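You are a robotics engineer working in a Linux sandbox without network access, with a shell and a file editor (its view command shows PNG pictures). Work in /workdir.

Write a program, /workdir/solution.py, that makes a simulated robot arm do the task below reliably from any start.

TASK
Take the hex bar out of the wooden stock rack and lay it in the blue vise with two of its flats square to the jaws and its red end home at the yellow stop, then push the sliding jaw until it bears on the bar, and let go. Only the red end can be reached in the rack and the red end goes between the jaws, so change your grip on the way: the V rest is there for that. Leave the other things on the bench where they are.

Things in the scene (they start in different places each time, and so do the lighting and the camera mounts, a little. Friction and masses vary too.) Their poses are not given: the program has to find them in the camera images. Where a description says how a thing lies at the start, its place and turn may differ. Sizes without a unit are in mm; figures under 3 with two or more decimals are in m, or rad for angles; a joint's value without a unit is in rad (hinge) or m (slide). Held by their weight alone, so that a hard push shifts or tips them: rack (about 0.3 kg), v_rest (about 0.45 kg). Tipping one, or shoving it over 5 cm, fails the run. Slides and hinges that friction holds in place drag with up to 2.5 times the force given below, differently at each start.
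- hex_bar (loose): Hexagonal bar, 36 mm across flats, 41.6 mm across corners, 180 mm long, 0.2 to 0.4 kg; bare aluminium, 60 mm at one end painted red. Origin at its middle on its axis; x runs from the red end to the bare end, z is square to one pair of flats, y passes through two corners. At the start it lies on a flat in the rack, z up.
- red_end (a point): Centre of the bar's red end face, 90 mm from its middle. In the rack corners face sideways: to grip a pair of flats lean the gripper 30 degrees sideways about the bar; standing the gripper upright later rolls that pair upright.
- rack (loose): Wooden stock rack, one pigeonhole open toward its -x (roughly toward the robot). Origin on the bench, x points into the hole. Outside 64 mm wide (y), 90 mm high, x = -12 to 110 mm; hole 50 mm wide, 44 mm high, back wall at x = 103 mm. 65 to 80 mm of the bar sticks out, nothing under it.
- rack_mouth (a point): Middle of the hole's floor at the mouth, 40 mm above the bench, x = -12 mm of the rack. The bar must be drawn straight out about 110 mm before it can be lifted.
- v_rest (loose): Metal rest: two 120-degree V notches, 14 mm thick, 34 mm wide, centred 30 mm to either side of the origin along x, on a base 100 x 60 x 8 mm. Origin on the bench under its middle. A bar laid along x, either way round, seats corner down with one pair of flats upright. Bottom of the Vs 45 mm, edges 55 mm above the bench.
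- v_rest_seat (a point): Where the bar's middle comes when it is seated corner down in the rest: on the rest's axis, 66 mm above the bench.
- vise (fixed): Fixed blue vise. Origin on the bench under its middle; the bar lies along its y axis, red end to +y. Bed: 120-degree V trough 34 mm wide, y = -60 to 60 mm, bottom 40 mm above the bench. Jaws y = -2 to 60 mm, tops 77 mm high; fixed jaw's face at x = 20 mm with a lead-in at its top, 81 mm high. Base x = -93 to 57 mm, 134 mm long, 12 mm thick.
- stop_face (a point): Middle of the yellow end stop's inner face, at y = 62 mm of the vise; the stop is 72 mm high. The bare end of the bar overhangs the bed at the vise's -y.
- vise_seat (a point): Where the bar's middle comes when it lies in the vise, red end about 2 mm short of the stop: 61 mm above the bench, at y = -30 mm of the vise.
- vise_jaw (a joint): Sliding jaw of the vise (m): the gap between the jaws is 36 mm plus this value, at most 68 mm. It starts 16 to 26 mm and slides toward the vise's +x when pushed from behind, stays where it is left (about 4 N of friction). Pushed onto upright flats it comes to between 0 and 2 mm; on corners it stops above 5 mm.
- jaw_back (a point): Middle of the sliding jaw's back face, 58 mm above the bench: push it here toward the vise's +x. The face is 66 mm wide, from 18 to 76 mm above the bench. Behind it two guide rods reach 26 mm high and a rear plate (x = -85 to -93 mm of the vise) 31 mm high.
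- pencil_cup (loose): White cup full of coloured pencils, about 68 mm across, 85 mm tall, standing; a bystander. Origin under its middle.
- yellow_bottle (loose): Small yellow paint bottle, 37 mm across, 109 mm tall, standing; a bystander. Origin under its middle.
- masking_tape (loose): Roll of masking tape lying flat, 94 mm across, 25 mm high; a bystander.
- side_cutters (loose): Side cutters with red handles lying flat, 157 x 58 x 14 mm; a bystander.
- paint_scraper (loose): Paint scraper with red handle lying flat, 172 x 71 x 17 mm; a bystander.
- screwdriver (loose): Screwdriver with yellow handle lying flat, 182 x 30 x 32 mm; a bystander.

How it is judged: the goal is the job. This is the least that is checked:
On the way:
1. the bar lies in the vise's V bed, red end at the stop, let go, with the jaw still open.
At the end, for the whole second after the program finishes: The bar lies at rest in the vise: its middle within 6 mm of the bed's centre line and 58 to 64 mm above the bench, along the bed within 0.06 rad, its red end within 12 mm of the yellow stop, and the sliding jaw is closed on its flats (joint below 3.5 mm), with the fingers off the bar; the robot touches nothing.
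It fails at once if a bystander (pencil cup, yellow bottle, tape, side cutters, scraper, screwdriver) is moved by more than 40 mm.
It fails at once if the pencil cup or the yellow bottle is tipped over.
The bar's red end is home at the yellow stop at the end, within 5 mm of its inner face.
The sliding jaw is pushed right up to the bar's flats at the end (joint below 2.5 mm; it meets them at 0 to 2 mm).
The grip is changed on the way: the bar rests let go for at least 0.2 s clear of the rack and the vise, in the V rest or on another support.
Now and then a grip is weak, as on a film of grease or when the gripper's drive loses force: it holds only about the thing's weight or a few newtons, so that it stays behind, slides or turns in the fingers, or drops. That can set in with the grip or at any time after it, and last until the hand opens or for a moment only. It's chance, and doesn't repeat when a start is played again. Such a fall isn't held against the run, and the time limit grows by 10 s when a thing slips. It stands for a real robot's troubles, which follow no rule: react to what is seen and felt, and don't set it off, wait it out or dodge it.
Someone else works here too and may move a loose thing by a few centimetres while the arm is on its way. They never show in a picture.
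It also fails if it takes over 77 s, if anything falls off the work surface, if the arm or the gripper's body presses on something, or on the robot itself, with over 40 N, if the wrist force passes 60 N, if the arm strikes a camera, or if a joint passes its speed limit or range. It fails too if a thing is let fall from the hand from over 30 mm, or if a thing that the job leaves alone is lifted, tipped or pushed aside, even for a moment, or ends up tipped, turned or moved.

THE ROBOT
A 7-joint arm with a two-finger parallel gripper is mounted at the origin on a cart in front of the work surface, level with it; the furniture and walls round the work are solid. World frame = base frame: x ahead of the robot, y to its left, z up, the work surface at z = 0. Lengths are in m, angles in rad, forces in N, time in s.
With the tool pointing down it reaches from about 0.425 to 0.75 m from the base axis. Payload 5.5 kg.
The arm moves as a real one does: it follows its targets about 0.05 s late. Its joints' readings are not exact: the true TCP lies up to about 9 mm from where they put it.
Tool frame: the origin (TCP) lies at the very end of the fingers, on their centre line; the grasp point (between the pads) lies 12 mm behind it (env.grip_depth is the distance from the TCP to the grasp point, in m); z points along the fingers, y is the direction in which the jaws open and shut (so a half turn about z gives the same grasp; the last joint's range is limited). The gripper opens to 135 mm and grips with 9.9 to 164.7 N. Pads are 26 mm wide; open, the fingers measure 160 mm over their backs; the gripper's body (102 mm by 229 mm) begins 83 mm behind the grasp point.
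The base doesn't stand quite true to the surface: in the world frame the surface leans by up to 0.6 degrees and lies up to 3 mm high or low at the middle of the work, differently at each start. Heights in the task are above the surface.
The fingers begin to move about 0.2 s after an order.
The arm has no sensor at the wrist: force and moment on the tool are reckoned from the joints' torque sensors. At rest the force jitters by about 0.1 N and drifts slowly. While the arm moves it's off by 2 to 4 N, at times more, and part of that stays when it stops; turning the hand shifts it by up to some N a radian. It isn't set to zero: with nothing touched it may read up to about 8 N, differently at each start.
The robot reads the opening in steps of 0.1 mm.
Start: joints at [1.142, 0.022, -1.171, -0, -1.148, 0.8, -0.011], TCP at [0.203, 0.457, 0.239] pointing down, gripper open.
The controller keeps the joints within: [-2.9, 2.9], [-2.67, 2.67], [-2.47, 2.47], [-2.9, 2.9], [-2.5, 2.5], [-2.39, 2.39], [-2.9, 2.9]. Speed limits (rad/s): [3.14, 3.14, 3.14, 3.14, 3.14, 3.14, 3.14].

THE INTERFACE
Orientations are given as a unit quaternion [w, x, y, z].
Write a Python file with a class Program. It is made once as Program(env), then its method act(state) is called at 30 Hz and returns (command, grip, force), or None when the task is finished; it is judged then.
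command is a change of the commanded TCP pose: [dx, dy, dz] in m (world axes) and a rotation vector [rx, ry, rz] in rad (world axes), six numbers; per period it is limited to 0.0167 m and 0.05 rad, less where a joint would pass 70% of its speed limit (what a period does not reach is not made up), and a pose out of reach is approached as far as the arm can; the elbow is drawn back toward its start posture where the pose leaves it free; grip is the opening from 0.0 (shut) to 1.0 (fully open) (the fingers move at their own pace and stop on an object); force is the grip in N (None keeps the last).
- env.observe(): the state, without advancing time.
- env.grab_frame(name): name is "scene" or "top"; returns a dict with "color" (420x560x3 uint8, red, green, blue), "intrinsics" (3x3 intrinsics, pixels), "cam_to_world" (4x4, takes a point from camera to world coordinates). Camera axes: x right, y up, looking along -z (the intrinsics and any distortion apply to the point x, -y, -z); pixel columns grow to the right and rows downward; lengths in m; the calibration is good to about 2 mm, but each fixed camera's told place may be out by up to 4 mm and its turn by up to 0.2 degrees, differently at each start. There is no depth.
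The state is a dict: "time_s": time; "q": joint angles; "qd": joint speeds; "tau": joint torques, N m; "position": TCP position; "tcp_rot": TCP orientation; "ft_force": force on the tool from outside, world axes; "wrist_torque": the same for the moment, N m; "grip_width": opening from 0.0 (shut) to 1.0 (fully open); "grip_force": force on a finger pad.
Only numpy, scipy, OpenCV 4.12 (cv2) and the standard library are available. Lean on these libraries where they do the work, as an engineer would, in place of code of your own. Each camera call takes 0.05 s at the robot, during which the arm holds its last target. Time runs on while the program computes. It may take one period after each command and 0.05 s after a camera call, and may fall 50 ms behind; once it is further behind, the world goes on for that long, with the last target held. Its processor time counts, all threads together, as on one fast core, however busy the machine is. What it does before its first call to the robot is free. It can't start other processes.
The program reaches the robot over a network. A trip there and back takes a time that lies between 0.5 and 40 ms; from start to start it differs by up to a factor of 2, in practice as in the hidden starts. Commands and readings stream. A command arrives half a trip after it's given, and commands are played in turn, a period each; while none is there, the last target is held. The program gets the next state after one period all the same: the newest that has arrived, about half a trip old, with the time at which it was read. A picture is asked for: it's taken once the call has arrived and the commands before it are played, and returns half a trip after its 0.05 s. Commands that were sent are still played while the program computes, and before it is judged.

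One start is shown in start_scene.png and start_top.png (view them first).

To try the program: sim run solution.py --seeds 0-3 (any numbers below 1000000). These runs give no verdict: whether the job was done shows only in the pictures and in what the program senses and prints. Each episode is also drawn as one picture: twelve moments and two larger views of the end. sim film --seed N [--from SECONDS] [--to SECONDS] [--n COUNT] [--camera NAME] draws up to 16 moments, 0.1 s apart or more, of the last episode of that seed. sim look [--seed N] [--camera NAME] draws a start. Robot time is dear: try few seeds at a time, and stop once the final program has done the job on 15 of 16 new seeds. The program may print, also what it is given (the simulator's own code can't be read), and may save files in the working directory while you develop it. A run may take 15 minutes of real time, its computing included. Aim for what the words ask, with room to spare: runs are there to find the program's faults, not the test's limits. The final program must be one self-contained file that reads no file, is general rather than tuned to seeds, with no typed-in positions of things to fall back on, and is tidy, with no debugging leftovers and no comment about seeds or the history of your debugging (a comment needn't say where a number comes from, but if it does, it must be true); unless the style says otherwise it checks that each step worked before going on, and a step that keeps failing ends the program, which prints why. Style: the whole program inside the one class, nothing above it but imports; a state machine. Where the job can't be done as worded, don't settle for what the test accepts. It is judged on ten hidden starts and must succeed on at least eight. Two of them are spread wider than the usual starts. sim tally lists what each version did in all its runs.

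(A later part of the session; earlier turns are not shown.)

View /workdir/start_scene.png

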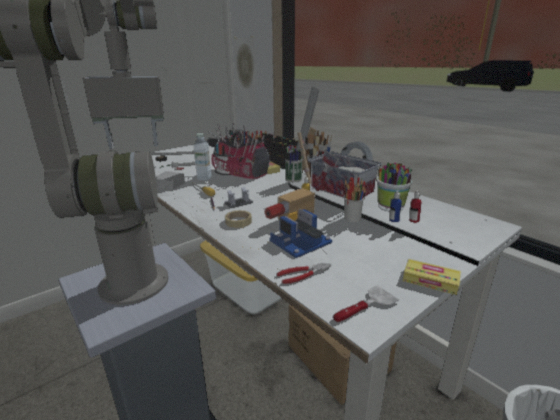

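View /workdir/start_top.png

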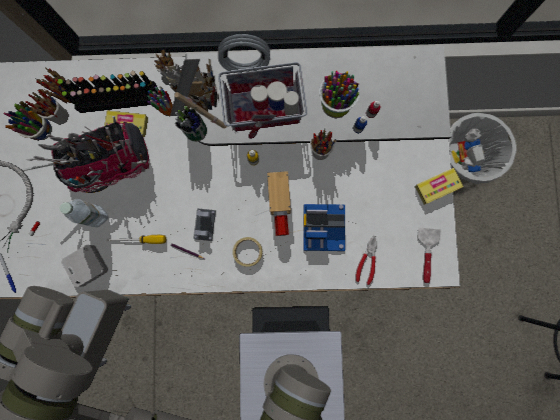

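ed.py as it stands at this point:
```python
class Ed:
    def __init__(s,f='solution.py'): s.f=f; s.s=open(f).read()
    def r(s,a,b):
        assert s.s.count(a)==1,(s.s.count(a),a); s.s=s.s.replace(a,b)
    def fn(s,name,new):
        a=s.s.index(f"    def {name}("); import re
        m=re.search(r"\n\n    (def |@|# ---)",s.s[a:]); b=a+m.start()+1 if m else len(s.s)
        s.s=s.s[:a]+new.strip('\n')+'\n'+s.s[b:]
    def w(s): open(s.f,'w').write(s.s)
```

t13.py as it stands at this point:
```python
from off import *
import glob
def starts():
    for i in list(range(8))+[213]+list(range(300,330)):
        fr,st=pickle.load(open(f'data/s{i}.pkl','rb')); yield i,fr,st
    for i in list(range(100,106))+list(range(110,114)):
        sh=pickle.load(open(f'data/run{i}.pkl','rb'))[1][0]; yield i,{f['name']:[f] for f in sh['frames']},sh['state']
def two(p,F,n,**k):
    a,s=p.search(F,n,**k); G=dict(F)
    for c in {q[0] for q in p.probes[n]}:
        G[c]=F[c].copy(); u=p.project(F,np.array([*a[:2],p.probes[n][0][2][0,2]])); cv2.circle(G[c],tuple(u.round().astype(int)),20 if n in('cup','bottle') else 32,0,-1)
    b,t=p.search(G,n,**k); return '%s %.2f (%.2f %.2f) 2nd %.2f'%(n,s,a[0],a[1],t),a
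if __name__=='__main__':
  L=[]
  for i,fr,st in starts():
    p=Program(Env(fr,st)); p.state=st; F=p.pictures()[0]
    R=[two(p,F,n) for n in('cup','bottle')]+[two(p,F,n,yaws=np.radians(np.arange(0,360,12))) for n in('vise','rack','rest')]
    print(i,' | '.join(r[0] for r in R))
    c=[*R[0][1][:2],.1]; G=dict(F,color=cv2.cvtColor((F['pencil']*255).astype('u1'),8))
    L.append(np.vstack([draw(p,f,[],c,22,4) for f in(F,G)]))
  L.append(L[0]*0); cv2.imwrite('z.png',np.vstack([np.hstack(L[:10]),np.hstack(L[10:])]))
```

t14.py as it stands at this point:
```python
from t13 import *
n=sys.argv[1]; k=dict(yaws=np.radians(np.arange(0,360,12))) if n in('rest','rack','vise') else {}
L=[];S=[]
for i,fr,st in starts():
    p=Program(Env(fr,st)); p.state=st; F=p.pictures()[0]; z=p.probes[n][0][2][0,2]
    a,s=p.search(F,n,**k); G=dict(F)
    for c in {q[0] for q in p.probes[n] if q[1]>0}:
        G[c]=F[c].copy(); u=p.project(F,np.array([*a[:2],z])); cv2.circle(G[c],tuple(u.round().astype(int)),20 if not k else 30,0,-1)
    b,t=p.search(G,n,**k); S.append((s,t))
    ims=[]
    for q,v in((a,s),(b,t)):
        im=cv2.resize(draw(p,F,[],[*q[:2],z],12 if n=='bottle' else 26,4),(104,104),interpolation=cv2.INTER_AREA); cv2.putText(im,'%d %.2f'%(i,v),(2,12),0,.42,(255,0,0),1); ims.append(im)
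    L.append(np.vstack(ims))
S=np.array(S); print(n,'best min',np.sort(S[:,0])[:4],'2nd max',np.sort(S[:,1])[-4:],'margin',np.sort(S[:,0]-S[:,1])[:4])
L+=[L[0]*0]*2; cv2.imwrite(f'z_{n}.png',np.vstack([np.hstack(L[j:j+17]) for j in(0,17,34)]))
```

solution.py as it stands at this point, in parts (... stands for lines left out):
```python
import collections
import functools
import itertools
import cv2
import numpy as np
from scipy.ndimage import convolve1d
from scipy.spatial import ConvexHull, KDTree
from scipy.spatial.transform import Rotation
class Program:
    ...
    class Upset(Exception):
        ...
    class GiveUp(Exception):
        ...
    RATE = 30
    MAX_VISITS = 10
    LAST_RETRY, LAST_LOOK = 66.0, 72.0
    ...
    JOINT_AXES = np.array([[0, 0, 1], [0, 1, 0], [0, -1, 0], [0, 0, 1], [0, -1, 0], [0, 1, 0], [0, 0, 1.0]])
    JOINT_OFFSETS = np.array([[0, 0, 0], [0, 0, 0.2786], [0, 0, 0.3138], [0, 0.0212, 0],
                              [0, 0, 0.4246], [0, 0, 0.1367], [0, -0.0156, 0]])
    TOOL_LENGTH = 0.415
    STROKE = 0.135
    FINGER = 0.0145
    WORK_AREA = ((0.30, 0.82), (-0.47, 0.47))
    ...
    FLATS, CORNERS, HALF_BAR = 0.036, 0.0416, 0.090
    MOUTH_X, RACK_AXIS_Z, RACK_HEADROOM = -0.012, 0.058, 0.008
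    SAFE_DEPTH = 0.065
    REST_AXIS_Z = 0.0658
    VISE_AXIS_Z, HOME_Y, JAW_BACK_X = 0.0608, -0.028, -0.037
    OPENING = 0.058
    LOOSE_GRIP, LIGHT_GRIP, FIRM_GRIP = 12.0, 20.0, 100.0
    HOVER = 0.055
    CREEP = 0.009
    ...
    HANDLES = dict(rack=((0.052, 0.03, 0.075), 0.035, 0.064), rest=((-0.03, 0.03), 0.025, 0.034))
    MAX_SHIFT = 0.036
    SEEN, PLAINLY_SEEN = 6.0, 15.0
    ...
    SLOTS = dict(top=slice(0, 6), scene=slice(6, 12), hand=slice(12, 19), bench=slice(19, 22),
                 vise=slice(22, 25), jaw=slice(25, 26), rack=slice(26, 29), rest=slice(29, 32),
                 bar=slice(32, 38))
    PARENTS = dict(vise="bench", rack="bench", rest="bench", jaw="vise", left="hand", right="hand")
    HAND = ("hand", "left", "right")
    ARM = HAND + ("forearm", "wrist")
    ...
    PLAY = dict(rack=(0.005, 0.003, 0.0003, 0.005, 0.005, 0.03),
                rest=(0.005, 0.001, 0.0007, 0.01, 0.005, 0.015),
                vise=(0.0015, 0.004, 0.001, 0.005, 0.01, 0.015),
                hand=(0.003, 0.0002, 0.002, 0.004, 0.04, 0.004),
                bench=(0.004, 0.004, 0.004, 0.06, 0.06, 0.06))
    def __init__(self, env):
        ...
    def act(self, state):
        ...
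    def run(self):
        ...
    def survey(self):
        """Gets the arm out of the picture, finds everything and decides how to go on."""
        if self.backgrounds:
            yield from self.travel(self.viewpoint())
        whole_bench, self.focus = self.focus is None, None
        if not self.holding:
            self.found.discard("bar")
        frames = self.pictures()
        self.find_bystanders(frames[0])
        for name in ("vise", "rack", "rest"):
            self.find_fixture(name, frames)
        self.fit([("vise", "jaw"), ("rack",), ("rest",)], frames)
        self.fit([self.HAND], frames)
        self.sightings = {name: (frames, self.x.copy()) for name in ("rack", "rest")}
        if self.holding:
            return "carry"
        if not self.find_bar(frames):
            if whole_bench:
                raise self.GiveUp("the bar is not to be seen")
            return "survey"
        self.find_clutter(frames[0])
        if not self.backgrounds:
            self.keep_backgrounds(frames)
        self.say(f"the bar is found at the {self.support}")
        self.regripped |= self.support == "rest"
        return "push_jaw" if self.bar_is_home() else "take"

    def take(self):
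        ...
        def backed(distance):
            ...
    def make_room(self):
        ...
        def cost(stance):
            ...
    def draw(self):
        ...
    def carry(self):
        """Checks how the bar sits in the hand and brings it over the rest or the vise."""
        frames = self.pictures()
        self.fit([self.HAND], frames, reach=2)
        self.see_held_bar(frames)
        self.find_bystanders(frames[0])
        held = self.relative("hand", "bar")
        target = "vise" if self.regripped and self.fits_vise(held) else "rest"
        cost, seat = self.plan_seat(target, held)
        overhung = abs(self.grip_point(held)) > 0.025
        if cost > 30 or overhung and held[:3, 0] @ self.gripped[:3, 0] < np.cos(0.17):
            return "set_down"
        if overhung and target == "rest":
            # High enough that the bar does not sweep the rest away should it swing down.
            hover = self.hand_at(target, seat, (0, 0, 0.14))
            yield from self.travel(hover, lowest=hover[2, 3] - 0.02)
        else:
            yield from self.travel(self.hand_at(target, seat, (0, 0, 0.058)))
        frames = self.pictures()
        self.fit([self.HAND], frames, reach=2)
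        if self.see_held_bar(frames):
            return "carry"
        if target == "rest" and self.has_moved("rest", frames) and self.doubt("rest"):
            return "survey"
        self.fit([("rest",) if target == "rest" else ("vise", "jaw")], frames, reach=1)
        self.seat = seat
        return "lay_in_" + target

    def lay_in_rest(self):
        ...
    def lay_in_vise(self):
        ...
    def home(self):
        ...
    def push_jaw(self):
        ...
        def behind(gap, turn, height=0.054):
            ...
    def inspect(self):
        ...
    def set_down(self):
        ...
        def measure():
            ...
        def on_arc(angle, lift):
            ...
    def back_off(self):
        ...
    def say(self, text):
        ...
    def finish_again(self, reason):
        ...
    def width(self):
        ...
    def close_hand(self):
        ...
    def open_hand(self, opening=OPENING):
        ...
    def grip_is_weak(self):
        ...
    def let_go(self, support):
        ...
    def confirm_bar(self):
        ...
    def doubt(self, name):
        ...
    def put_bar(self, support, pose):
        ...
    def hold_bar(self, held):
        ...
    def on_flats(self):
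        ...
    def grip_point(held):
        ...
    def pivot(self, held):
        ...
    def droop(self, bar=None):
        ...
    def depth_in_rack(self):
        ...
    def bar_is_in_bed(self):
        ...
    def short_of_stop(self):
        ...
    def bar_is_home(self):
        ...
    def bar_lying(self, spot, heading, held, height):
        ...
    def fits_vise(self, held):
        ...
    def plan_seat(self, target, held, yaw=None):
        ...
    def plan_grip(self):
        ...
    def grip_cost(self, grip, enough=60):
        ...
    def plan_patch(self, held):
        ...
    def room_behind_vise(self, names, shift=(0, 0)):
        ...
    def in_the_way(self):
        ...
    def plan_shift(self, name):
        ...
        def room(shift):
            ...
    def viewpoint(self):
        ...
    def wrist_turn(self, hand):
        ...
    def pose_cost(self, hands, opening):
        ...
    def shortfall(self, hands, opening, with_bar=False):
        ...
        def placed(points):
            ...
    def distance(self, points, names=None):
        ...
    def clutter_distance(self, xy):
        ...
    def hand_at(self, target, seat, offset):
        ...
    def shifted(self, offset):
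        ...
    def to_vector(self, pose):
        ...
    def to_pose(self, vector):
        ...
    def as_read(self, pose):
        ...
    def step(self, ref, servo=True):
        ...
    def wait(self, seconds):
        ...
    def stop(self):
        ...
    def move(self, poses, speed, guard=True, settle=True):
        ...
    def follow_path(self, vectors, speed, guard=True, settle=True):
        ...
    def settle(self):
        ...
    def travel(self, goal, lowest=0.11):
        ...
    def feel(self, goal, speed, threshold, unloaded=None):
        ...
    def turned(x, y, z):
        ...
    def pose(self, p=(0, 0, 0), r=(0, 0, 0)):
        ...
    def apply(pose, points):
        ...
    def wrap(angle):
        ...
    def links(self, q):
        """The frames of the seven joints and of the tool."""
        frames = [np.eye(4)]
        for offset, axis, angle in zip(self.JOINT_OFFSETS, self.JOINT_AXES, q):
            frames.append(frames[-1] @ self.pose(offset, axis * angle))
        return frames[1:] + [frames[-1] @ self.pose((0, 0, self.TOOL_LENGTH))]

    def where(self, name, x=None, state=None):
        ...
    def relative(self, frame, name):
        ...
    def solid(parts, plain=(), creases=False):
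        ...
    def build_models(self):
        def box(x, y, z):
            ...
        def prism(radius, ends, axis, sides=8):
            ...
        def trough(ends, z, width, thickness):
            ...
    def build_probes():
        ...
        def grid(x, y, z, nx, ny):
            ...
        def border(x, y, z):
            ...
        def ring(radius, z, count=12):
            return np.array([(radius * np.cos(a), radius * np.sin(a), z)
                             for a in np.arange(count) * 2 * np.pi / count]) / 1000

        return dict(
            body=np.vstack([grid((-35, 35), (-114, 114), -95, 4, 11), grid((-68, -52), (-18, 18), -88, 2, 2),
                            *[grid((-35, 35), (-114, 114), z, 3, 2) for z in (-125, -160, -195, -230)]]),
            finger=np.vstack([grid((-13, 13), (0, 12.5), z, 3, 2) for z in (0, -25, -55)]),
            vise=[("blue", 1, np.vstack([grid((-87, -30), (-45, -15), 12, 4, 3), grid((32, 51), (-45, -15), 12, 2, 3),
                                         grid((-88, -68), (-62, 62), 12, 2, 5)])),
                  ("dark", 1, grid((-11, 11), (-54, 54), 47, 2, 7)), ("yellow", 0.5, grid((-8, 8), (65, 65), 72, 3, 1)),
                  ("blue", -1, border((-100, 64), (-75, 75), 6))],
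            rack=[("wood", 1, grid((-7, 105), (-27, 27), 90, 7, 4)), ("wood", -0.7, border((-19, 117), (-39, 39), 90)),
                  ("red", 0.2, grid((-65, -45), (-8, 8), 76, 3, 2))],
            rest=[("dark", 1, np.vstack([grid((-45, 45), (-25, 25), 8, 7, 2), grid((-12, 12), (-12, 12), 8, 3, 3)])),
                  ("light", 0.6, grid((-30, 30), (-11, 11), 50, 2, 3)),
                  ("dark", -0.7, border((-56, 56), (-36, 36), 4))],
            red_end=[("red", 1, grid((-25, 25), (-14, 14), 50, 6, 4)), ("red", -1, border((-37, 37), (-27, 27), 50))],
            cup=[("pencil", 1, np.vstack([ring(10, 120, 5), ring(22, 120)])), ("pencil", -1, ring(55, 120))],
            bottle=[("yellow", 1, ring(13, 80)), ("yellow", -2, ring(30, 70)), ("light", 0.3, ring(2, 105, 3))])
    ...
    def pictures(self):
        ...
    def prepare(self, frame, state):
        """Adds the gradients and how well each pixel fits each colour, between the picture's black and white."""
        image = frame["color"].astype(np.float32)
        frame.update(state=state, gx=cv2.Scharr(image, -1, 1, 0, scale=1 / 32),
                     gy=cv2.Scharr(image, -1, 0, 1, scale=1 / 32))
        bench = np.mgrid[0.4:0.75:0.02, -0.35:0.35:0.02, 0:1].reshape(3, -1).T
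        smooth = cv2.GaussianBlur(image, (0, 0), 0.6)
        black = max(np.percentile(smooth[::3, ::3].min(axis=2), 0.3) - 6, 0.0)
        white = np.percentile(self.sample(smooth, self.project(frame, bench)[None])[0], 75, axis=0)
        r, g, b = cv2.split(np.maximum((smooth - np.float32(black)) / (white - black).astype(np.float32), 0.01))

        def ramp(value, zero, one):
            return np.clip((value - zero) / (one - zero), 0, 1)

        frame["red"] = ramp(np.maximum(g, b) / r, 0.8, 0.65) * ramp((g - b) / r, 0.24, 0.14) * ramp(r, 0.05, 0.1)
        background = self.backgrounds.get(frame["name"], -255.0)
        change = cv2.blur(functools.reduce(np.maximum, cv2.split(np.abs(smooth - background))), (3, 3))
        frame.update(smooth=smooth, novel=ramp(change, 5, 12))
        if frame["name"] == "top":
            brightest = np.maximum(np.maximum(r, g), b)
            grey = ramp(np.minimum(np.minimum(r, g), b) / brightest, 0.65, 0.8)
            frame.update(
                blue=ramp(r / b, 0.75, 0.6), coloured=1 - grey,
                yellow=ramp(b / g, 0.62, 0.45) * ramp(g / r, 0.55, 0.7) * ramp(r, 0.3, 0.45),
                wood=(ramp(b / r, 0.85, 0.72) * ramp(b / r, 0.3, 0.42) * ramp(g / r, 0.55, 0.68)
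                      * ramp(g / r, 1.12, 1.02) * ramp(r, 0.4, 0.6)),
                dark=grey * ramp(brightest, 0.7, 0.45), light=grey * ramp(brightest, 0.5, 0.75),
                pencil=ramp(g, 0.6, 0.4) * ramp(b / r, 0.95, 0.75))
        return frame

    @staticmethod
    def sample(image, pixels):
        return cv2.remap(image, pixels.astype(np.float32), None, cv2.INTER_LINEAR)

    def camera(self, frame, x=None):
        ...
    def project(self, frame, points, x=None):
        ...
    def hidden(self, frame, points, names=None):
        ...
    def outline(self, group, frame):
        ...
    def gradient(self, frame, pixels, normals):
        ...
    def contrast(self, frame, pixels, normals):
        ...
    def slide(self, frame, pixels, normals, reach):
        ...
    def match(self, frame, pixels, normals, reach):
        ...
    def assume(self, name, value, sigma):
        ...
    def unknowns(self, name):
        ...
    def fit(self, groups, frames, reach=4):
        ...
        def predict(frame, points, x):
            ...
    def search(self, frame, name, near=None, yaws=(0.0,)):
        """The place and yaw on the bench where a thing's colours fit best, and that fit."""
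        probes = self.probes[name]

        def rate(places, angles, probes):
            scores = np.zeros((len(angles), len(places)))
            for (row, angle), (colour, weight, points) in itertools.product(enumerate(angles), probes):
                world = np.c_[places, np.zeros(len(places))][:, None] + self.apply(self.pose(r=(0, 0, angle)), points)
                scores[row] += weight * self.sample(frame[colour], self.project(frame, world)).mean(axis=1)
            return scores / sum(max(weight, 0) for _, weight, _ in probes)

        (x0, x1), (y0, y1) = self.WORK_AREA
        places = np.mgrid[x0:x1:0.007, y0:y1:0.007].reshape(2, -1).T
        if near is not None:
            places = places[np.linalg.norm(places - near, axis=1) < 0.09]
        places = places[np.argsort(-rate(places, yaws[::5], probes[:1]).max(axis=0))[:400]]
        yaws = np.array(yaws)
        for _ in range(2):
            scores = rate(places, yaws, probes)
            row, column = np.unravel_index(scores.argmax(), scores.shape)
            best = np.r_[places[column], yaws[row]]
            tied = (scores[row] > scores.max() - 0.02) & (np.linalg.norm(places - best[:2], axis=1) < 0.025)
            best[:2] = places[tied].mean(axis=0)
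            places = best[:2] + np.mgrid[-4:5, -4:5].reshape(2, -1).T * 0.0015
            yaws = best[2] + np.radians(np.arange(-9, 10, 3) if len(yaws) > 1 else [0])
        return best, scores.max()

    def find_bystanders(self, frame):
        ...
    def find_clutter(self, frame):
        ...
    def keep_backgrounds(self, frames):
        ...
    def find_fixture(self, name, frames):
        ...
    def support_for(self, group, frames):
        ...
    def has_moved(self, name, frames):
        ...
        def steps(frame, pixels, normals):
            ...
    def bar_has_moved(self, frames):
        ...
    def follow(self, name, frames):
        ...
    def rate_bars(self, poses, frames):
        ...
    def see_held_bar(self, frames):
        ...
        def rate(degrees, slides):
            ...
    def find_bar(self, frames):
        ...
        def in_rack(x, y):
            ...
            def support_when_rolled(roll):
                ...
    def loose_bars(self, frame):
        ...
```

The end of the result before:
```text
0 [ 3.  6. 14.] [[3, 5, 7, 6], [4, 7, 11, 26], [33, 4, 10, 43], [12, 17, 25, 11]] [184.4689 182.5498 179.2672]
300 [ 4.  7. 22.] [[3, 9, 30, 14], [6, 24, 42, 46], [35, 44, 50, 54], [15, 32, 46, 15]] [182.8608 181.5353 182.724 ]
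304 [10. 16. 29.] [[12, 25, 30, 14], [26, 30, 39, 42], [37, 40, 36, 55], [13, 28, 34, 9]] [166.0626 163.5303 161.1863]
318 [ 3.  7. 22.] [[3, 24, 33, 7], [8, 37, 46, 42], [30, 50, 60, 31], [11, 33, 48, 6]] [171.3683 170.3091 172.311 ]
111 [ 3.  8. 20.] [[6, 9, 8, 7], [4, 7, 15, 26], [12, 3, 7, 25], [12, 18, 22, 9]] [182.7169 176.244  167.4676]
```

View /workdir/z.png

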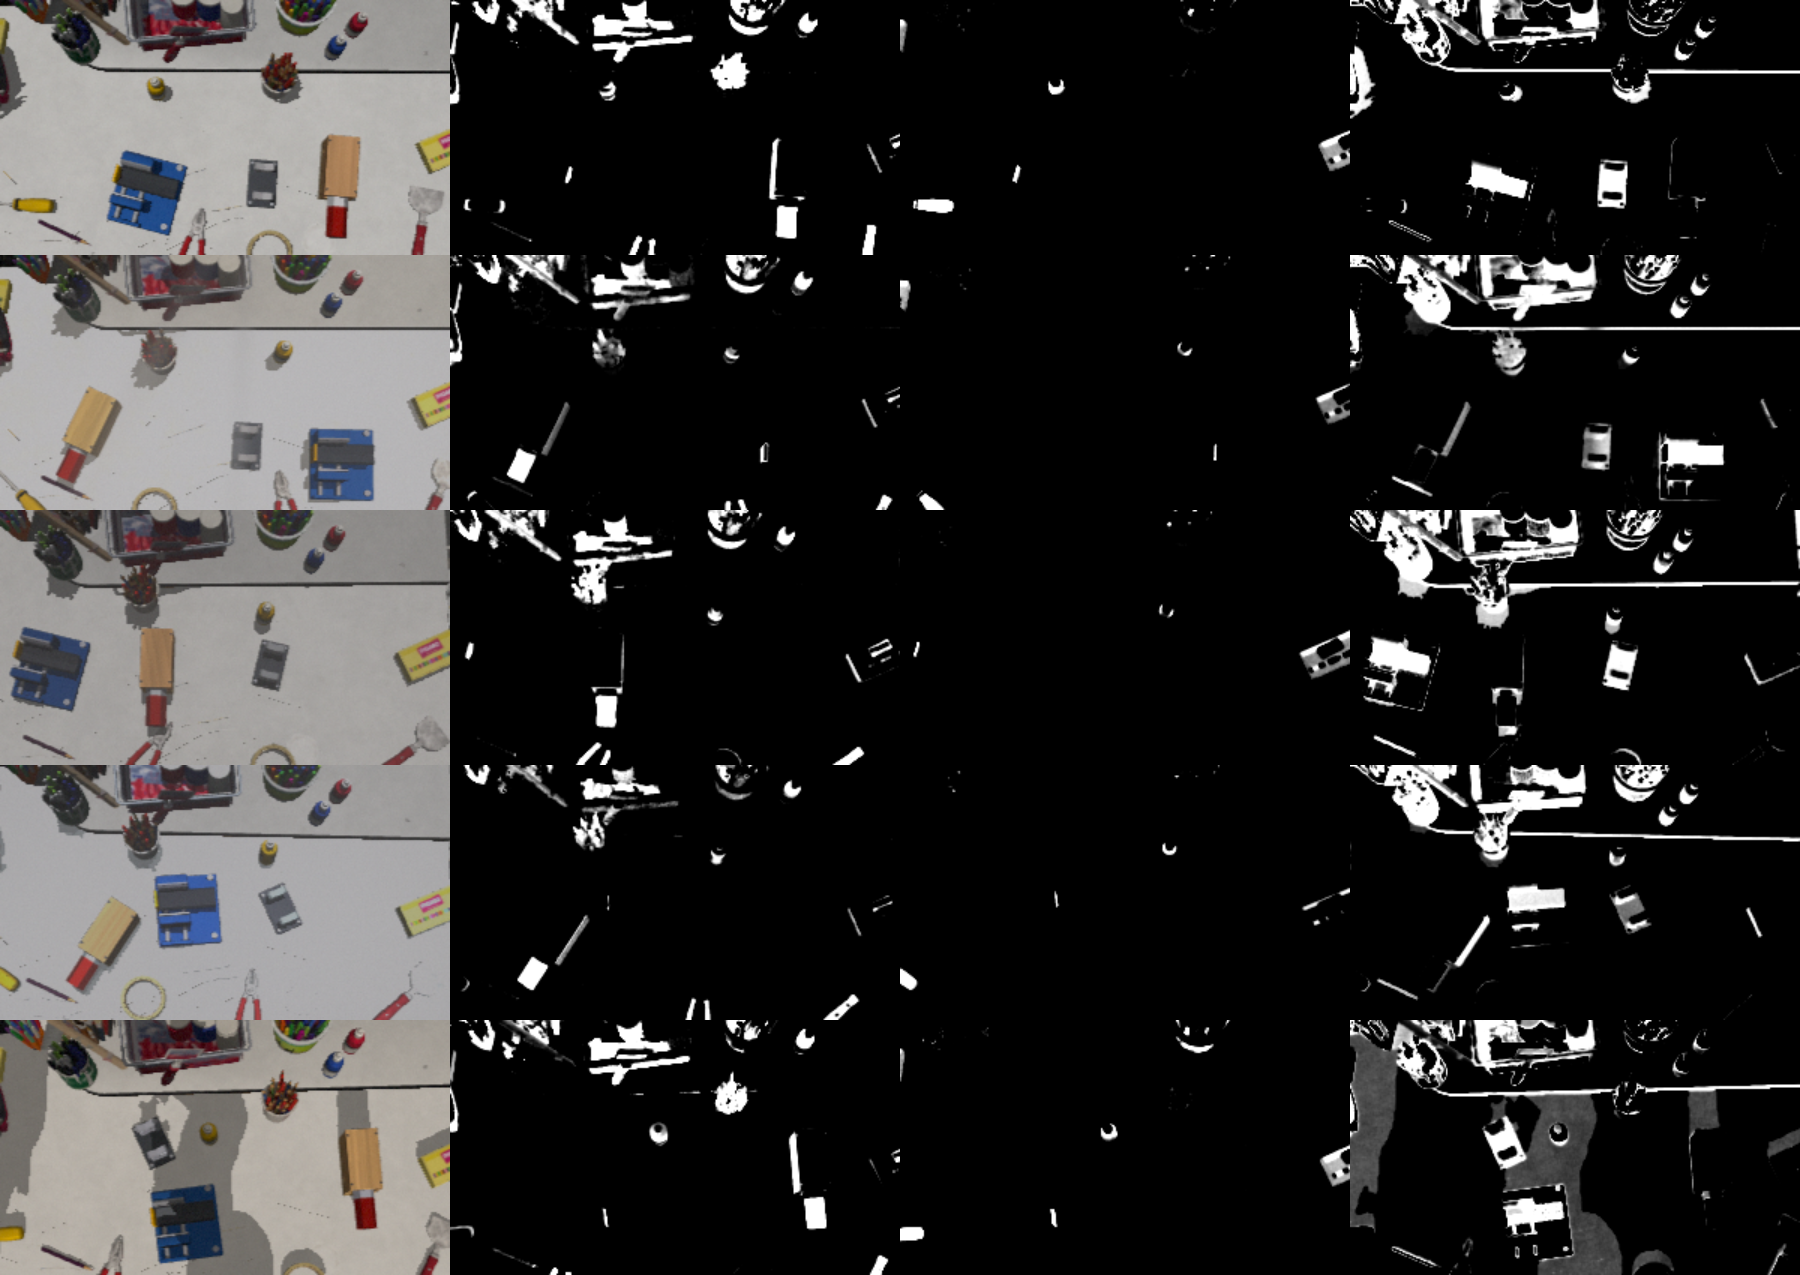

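```bash
cd /workdir && export OMP_NUM_THREADS=1; cp solution.py v6.py; cat > e23.py <<'E'
from ed import Ed
import shutil; shutil.copy('v6.py','solution.py')
e=Ed()
a=e.s.index('        if frame["name"] == "top":\n'); b=e.s.index('        return frame\n',a)
e.s=e.s[:a]+'''        if frame["name"] == "top":
            # Glare lays a grey veil over parts of the picture; hue and local contrast outlast it.
            brightest, dimmest = np.maximum(np.maximum(r, g), b), np.minimum(np.minimum(r, g), b)
            grey, hue = ramp(dimmest / brightest, 0.65, 0.8), (g - b) / np.maximum(r - b, 0.01)
            around = cv2.morphologyEx(brightest, cv2.MORPH_CLOSE, np.ones((33, 33)))
            ridge = cv2.morphologyEx(dimmest, cv2.MORPH_TOPHAT, np.ones((9, 9)))
            pencil = ramp(g, 0.7, 0.55) * ramp(r - b, 0.03, 0.08)
            tan = pencil * ramp(hue, 0.15, 0.35)
            frame.update(
                blue=ramp(r / b, 0.8, 0.65), coloured=1 - grey,
                yellow=ramp(g - b, 0.1, 0.22) * ramp(hue, 0.55, 0.7),
                wood=(ramp(b / r, 0.85, 0.72) * ramp(b / r, 0.3, 0.42) * ramp(g / r, 0.55, 0.68)
                      * ramp(g / r, 1.12, 1.02) * ramp(r, 0.4, 0.6)),
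                dark=grey * ramp(brightest / around, 0.85, 0.68), light=grey * ramp(ridge, 0.03, 0.12),
                pencil=pencil, mottled=ramp(np.minimum(cv2.blur(tan, (9, 9)), cv2.blur(pencil - tan, (9, 9))), 0, 0.15))
'''+e.s[b:]
e.r('''            cup=[("pencil", 1, np.vstack([ring(10, 120, 5), ring(22, 120)])), ("pencil", -1, ring(55, 120))],
''','''            cup=[("pencil", 1, np.vstack([ring(10, 120, 5), ring(22, 120)])), ("pencil", -1.5, ring(55, 120)),
                 ("mottled", 1, ring(10, 120, 5))],
''')
e.r('''("light", 0.3, ring(2, 105, 3))])''','''("light", 0.6, ring(2, 105, 3))])''')
e.r('''        places = places[np.argsort(-rate(places, yaws[::5], probes[:1]).max(axis=0))[:400]]
''','''        places = places[np.argsort(-rate(places, yaws[::5], probes[:1]).max(axis=0))[:1200]]
        if name != "red_end":
            fixtures = self.found & {"vise", "rack", "rest"} - {name}
            places = places[self.distance(np.c_[places, np.full(len(places), 0.006)], fixtures) > 0.012][:500]
''')
e.r('''        self.find_bystanders(frames[0])
        for name in ("vise", "rack", "rest"):
            self.find_fixture(name, frames)
''','''        for name in ("vise", "rack", "rest"):
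            self.find_fixture(name, frames)
        self.find_bystanders(frames[0])
''')
e.w()
E
python3 e23.py
python3 - <<'E'
s=open('t14.py').read()
s=s.replace("F=p.pictures()[0]; z=","FF=p.pictures(); F=FF[0]\n    for m in dict(vise=[],rack=['vise'],rest=['vise','rack']).get(n,['vise','rack','rest']): p.find_fixture(m,FF)\n    z=")
open('t14.py','w').write(s)
E
cat > r14.sh <<'E'
for n in cup bottle rest rack vise; do python3 t14.py $n & done; wait; python3 -c "
import cv2,numpy as np; cv2.imwrite('z.png',np.vstack([cv2.imread(f'z_{n}.png') for n in('cup','bottle','rest')]))"
E
bash r14.sh
```

View /workdir/z.png

```text
vise best min [0.933  0.9337 0.9659 0.9694] 2nd max [0.4489 0.462  0.5045 0.5153] margin [0.4713 0.4793 0.508  0.5094]
rack best min [0.9676 0.9686 0.9762 0.9771] 2nd max [0.7325 0.7328 0.7348 0.7363] margin [0.2504 0.2528 0.2537 0.2546]
cup best min [0.8309 0.8616 0.8893 0.8925] 2nd max [0.7197 0.7208 0.7256 0.7369] margin [0.1667 0.2086 0.2228 0.2477]
bottle best min [0.7664 0.7765 0.7903 0.8179] 2nd max [0.5213 0.528  0.5403 0.563 ] margin [0.2616 0.3016 0.3088 0.3125]
rest best min [0.7057 0.8289 0.8327 0.8451] 2nd max [0.718  0.7297 0.7301 0.7401] margin [0.111  0.1311 0.1439 0.1702]
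```

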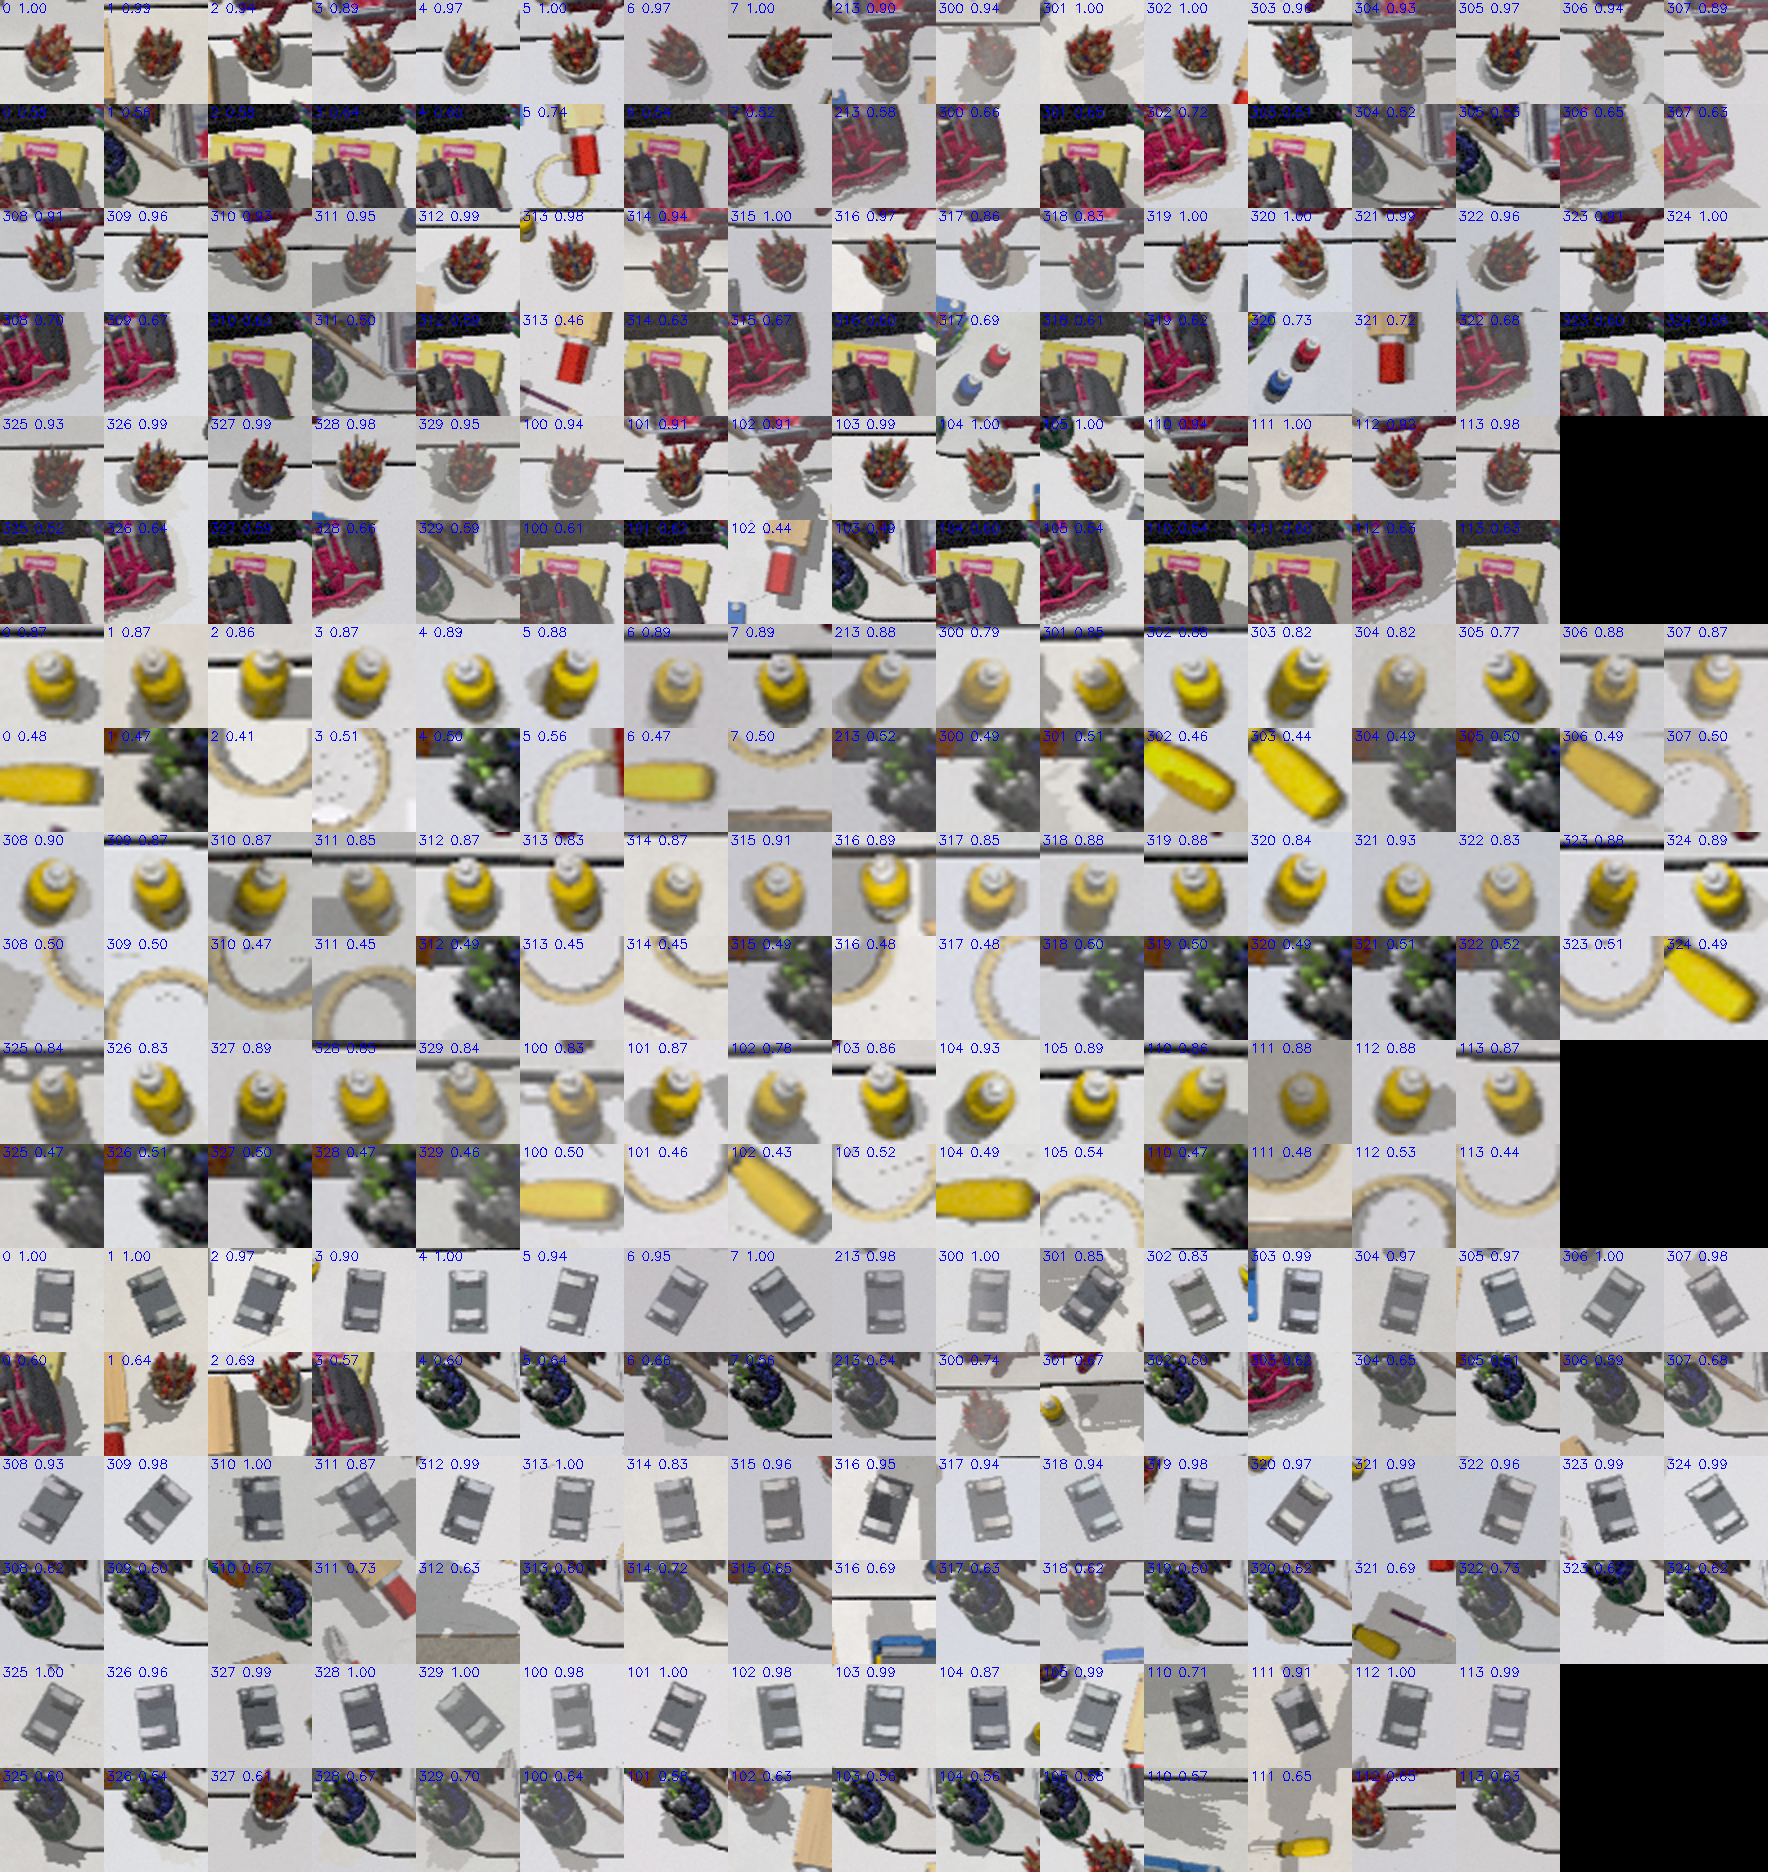

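```bash
cd /workdir && export OMP_NUM_THREADS=1; cp solution.py v7.py; cat > e24.py <<'E'
from ed import Ed
import shutil; shutil.copy('v7.py','solution.py')
e=Ed()
e.r('''            pencil = ramp(g, 0.7''','''            relief = cv2.morphologyEx(brightest, cv2.MORPH_GRADIENT, np.ones((3, 3)))
            pencil = ramp(g, 0.7''')
e.r('''coloured=1 - grey,
''','''coloured=1 - grey, edge=ramp(relief, 0.04, 0.16),
''')
e.r('''                  ("dark", -0.7, border((-56, 56), (-36, 36), 4))],''','''                  ("dark", -0.7, border((-56, 56), (-36, 36), 4)), ("edge", 1, border((-50, 50), (-30, 30), 8)),
                  ("edge", -0.5, grid((-8, 8), (-12, 12), 8, 2, 3))],''')
e.r("cv2.blur(pencil - tan, (9, 9))), 0, 0.15))","cv2.blur(pencil - tan, (9, 9))), 0, 0.15))")
e.r('''(0.75 if name == "cup" else 0.4)''','''(0.78 if name == "cup" else 0.62)''')
e.w()
E
python3 e24.py; python3 t14.py rest
cat > t16.py <<'E'
from t13 import *
import io,contextlib
L=[]
for i,fr,st in starts():
    p=Program(Env(fr,st)); t=time.time(); o=io.StringIO()
    with contextlib.redirect_stdout(o): r=p.act(st)
    t=time.time()-t; F=p.pictures()
    if r is None: print(i,o.getvalue()); continue
    g=p.plan_grip(); b=p.relative('rack','bar')[:3,3]*1e3
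    print(i,'%.2fs'%t,sorted(p.bystanders),'barscore %.0f'%p.rate_bars([p.where('bar')],F)[0],b.round(1),'cost %.1f'%p.grip_cost(g),'jaw %.1f'%(p.x[25]*1e3),'sup',[round(p.support_for((n,),F)) for n in('vise','rack','rest')],'room %.0f'%(1e3*p.room_behind_vise(p.found-{'vise','jaw'})),[n for n in('rack','rest','cup','bottle') if p.room_behind_vise({n})<.005],p.plan_shift('rack') if p.room_behind_vise({'rack'})<.005 else '',len(p.clutter.data))
    L.append(np.vstack([cv2.resize(draw(p,f,['rest'],p.where('rest')[:3,3]+(0,0,.02),26,4),(104,104),interpolation=cv2.INTER_AREA) for f in F]))
L+=[L[0]*0]*(51-len(L)); cv2.imwrite('z.png',np.vstack([np.hstack(L[j:j+17]) for j in(0,17,34)]))
E
python3 t16.py
```

View /workdir/z.png

```text
rest best min [0.6542 0.8106 0.8498 0.8696] 2nd max [0.6727 0.6835 0.709  0.7296] margin [0.0522 0.1661 0.1699 0.1772]
0 1.25s ['bottle', 'cup'] barscore 56 [-1.1  0.2 58. ] cost 1.6 jaw 22.0 sup [151, 100, 87] room 80 []  615
1 1.47s ['bottle', 'cup'] barscore 58 [ 7.4  2.  58. ] cost 3.8 jaw 20.2 sup [112, 78, 82] room -3 ['rack'] [ 0.0014 -0.0159] 634
2 1.21s ['bottle', 'cup'] barscore 59 [ 5.2 -0.7 58. ] cost 1.7 jaw 23.7 sup [144, 91, 86] room 80 []  820
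3 1.25s ['bottle', 'cup'] barscore 60 [ 5.3  1.  58. ] cost 1.7 jaw 23.5 sup [110, 107, 91] room 32 []  804
4 1.13s ['bottle', 'cup'] barscore 59 [ 7.6  1.2 58. ] cost 2.5 jaw 21.8 sup [150, 110, 82] room 80 []  635
5 1.11s ['bottle', 'cup'] barscore 61 [ 7.1  0.6 58. ] cost 2.3 jaw 23.1 sup [125, 113, 88] room -4 ['rack'] [ 0.0013 -0.0139] 806
6 1.19s ['bottle', 'cup'] barscore 57 [ 7.5  0.5 58.1] cost 2.8 jaw 21.3 sup [115, 104, 61] room 19 []  441
7 1.20s ['bottle', 'cup'] barscore 58 [ 3.2 -0.2 58. ] cost 3.3 jaw 23.6 sup [148, 105, 92] room 80 []  629
213 1.04s ['bottle', 'cup'] barscore 58 [ 7.5  2.1 58. ] cost 1.6 jaw 23.6 sup [112, 95, 75] room 11 []  486
300 1.14s ['bottle', 'cup'] barscore 57 [ 8.9 -0.7 58. ] cost 3.1 jaw 17.3 sup [135, 101, 84] room 80 []  708
301 1.16s ['bottle', 'cup'] barscore 45 [ 5.9  0.2 58. ] cost 2.4 jaw 21.0 sup [117, 106, 44] room 33 []  892
302 1.17s ['bottle', 'cup'] barscore 61 [ 3.7  0.1 58. ] cost 4.4 jaw 24.1 sup [152, 96, 76] room 80 []  821
303 1.04s ['bottle', 'cup'] barscore 58 [ 4.4 -0.1 58. ] cost 1.7 jaw 23.8 sup [133, 113, 88] room 3 ['rest']  804
304 1.24s ['bottle', 'cup'] barscore 55 [ 4.1  0.  58. ] cost 1.7 jaw 19.6 sup [109, 89, 79] room 74 []  458
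305 1.18s ['bottle', 'cup'] barscore 59 [-1.2 -0.3 58. ] cost 1.8 jaw 23.4 sup [89, 84, 79] room 36 []  614
306 1.27s ['bottle', 'cup'] barscore 49 [-0.1  0.4 58. ] cost 2.9 jaw 19.1 sup [129, 117, 92] room 80 []  711
307 1.29s ['bottle', 'cup'] barscore 61 [ 0.7  0.7 58. ] cost 1.8 jaw 23.7 sup [123, 86, 80] room 45 []  559
308 1.26s ['bottle', 'cup'] barscore 62 [ 1.9 -2.  58. ] cost 1.8 jaw 19.8 sup [145, 90, 75] room 80 []  877
309 1.21s ['bottle', 'cup'] barscore 59 [-0.   1.7 58. ] cost 1.8 jaw 20.5 sup [130, 89, 86] room 52 []  598
310 1.25s ['bottle', 'cup'] barscore 61 [ 5.3  0.2 58. ] cost 1.1 jaw 21.5 sup [153, 97, 70] room 80 []  872
311 1.16s ['bottle', 'cup'] barscore 55 [ 6.8 -0.  58. ] cost 2.0 jaw 23.9 sup [114, 99, 63] room 14 []  511
312 1.10s ['bottle', 'cup'] barscore 61 [ 2.8  0.2 58.1] cost 1.7 jaw 21.2 sup [139, 105, 86] room 76 []  860
313 1.17s ['bottle', 'cup'] barscore 61 [ 9.6  0.8 58. ] cost 2.4 jaw 22.4 sup [156, 120, 94] room 80 []  838
314 1.14s ['bottle', 'cup'] barscore 60 [ 7.9  1.  58. ] cost 1.9 jaw 22.4 sup [140, 96, 67] room 80 []  705
315 1.12s ['bottle', 'cup'] barscore 56 [ 3.9  0.2 58. ] cost 1.6 jaw 18.2 sup [141, 108, 61] room 30 []  537
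316 1.24s ['bottle', 'cup'] barscore 63 [ 0.4 -0.3 58.1] cost 1.7 jaw 23.1 sup [157, 84, 83] room 80 []  627
317 1.14s ['bottle', 'cup'] barscore 47 [ 6.1 -0.2 58. ] cost 1.6 jaw 19.3 sup [129, 103, 72] room 39 []  772
318 1.27s ['bottle', 'cup'] barscore 58 [ 7.5 -0.3 58. ] cost 3.1 jaw 16.8 sup [131, 97, 79] room 37 []  633
319 1.34s ['bottle', 'cup'] barscore 41 [ 1.1  0.2 58. ] cost 2.8 jaw 17.8 sup [109, 92, 88] room -3 ['bottle']  803
320 1.17s ['bottle', 'cup'] barscore 61 [10.2 -1.3 58. ] cost 2.4 jaw 24.3 sup [139, 122, 87] room 13 []  885
321 1.21s ['bottle', 'cup'] barscore 59 [ 7.6  2.3 58. ] cost 2.3 jaw 22.2 sup [150, 111, 80] room 32 []  657
322 1.20s ['bottle', 'cup'] barscore 59 [ 5.1 -0.2 58. ] cost 1.7 jaw 21.0 sup [123, 94, 85] room -9 ['cup']  493
323 1.25s ['bottle', 'cup'] barscore 50 [ 5.5  2.  58. ] cost 1.6 jaw 24.2 sup [127, 89, 83] room 66 []  911
324 1.29s ['bottle', 'cup'] barscore 57 [ 4.5  0.5 58. ] cost 2.0 jaw 21.3 sup [157, 102, 90] room 80 []  802
325 1.27s ['bottle', 'cup'] barscore 50 [ 1.6  0.2 58. ] cost 2.1 jaw 22.5 sup [109, 99, 89] room 80 []  752
326 1.18s ['bottle', 'cup'] barscore 59 [ 7.  -1.1 58. ] cost 1.7 jaw 17.4 sup [142, 105, 87] room 80 []  840
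327 1.29s ['bottle', 'cup'] barscore 58 [ 8.3  0.3 58. ] cost 2.1 jaw 22.5 sup [137, 101, 80] room 80 []  645
328 1.15s ['bottle', 'cup'] barscore 60 [ 4.7  0.9 58. ] cost 1.6 jaw 20.0 sup [146, 110, 83] room 48 []  940
329 1.19s ['bottle', 'cup'] barscore 56 [ 7.4 -0.1 58. ] cost 2.0 jaw 17.8 sup [129, 95, 81] room 80 []  491
100 1.40s ['bottle', 'cup'] barscore 59 [ 5.3  0.5 58.1] cost 2.3 jaw 21.3 sup [137, 107, 85] room 39 []  413
101 1.21s ['bottle', 'cup'] barscore 57 [-0.6  1.6 58. ] cost 1.8 jaw 20.3 sup [145, 114, 94] room 62 []  729
102 1.35s ['bottle', 'cup'] barscore 60 [ 4.8  0.4 58. ] cost 2.4 jaw 17.7 sup [105, 74, 81] room 80 []  572
103 1.34s ['bottle', 'cup'] barscore 59 [ 1.2  0.2 58. ] cost 1.6 jaw 18.8 sup [151, 97, 86] room 50 []  880
104 1.16s ['bottle', 'cup'] barscore 61 [ 2.2  0.1 58. ] cost 1.9 jaw 24.2 sup [118, 107, 67] room 20 []  880
105 1.26s ['bottle', 'cup'] barscore 52 [ 0.8 -0.1 58.1] cost 1.7 jaw 21.9 sup [138, 104, 55] room 80 []  582
110 1.25s ['bottle', 'cup'] barscore 61 [ 5.5 -0.3 58. ] cost 2.3 jaw 22.9 sup [110, 72, 57] room 15 []  589
111 1.24s ['bottle', 'cup'] barscore 62 [ 4.1  1.9 58. ] cost 1.7 jaw 24.0 sup [140, 90, 62] room 80 []  626
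112 1.20s ['bottle', 'cup'] barscore 58 [ 0.9  0.1 58. ] cost 2.1 jaw 18.3 sup [142, 94, 83] room 80 []  875
113 1.15s ['bottle', 'cup'] barscore 55 [ 4.9  0.  58.1] cost 1.6 jaw 18.2 sup [154, 107, 72] room 80 []  490
```

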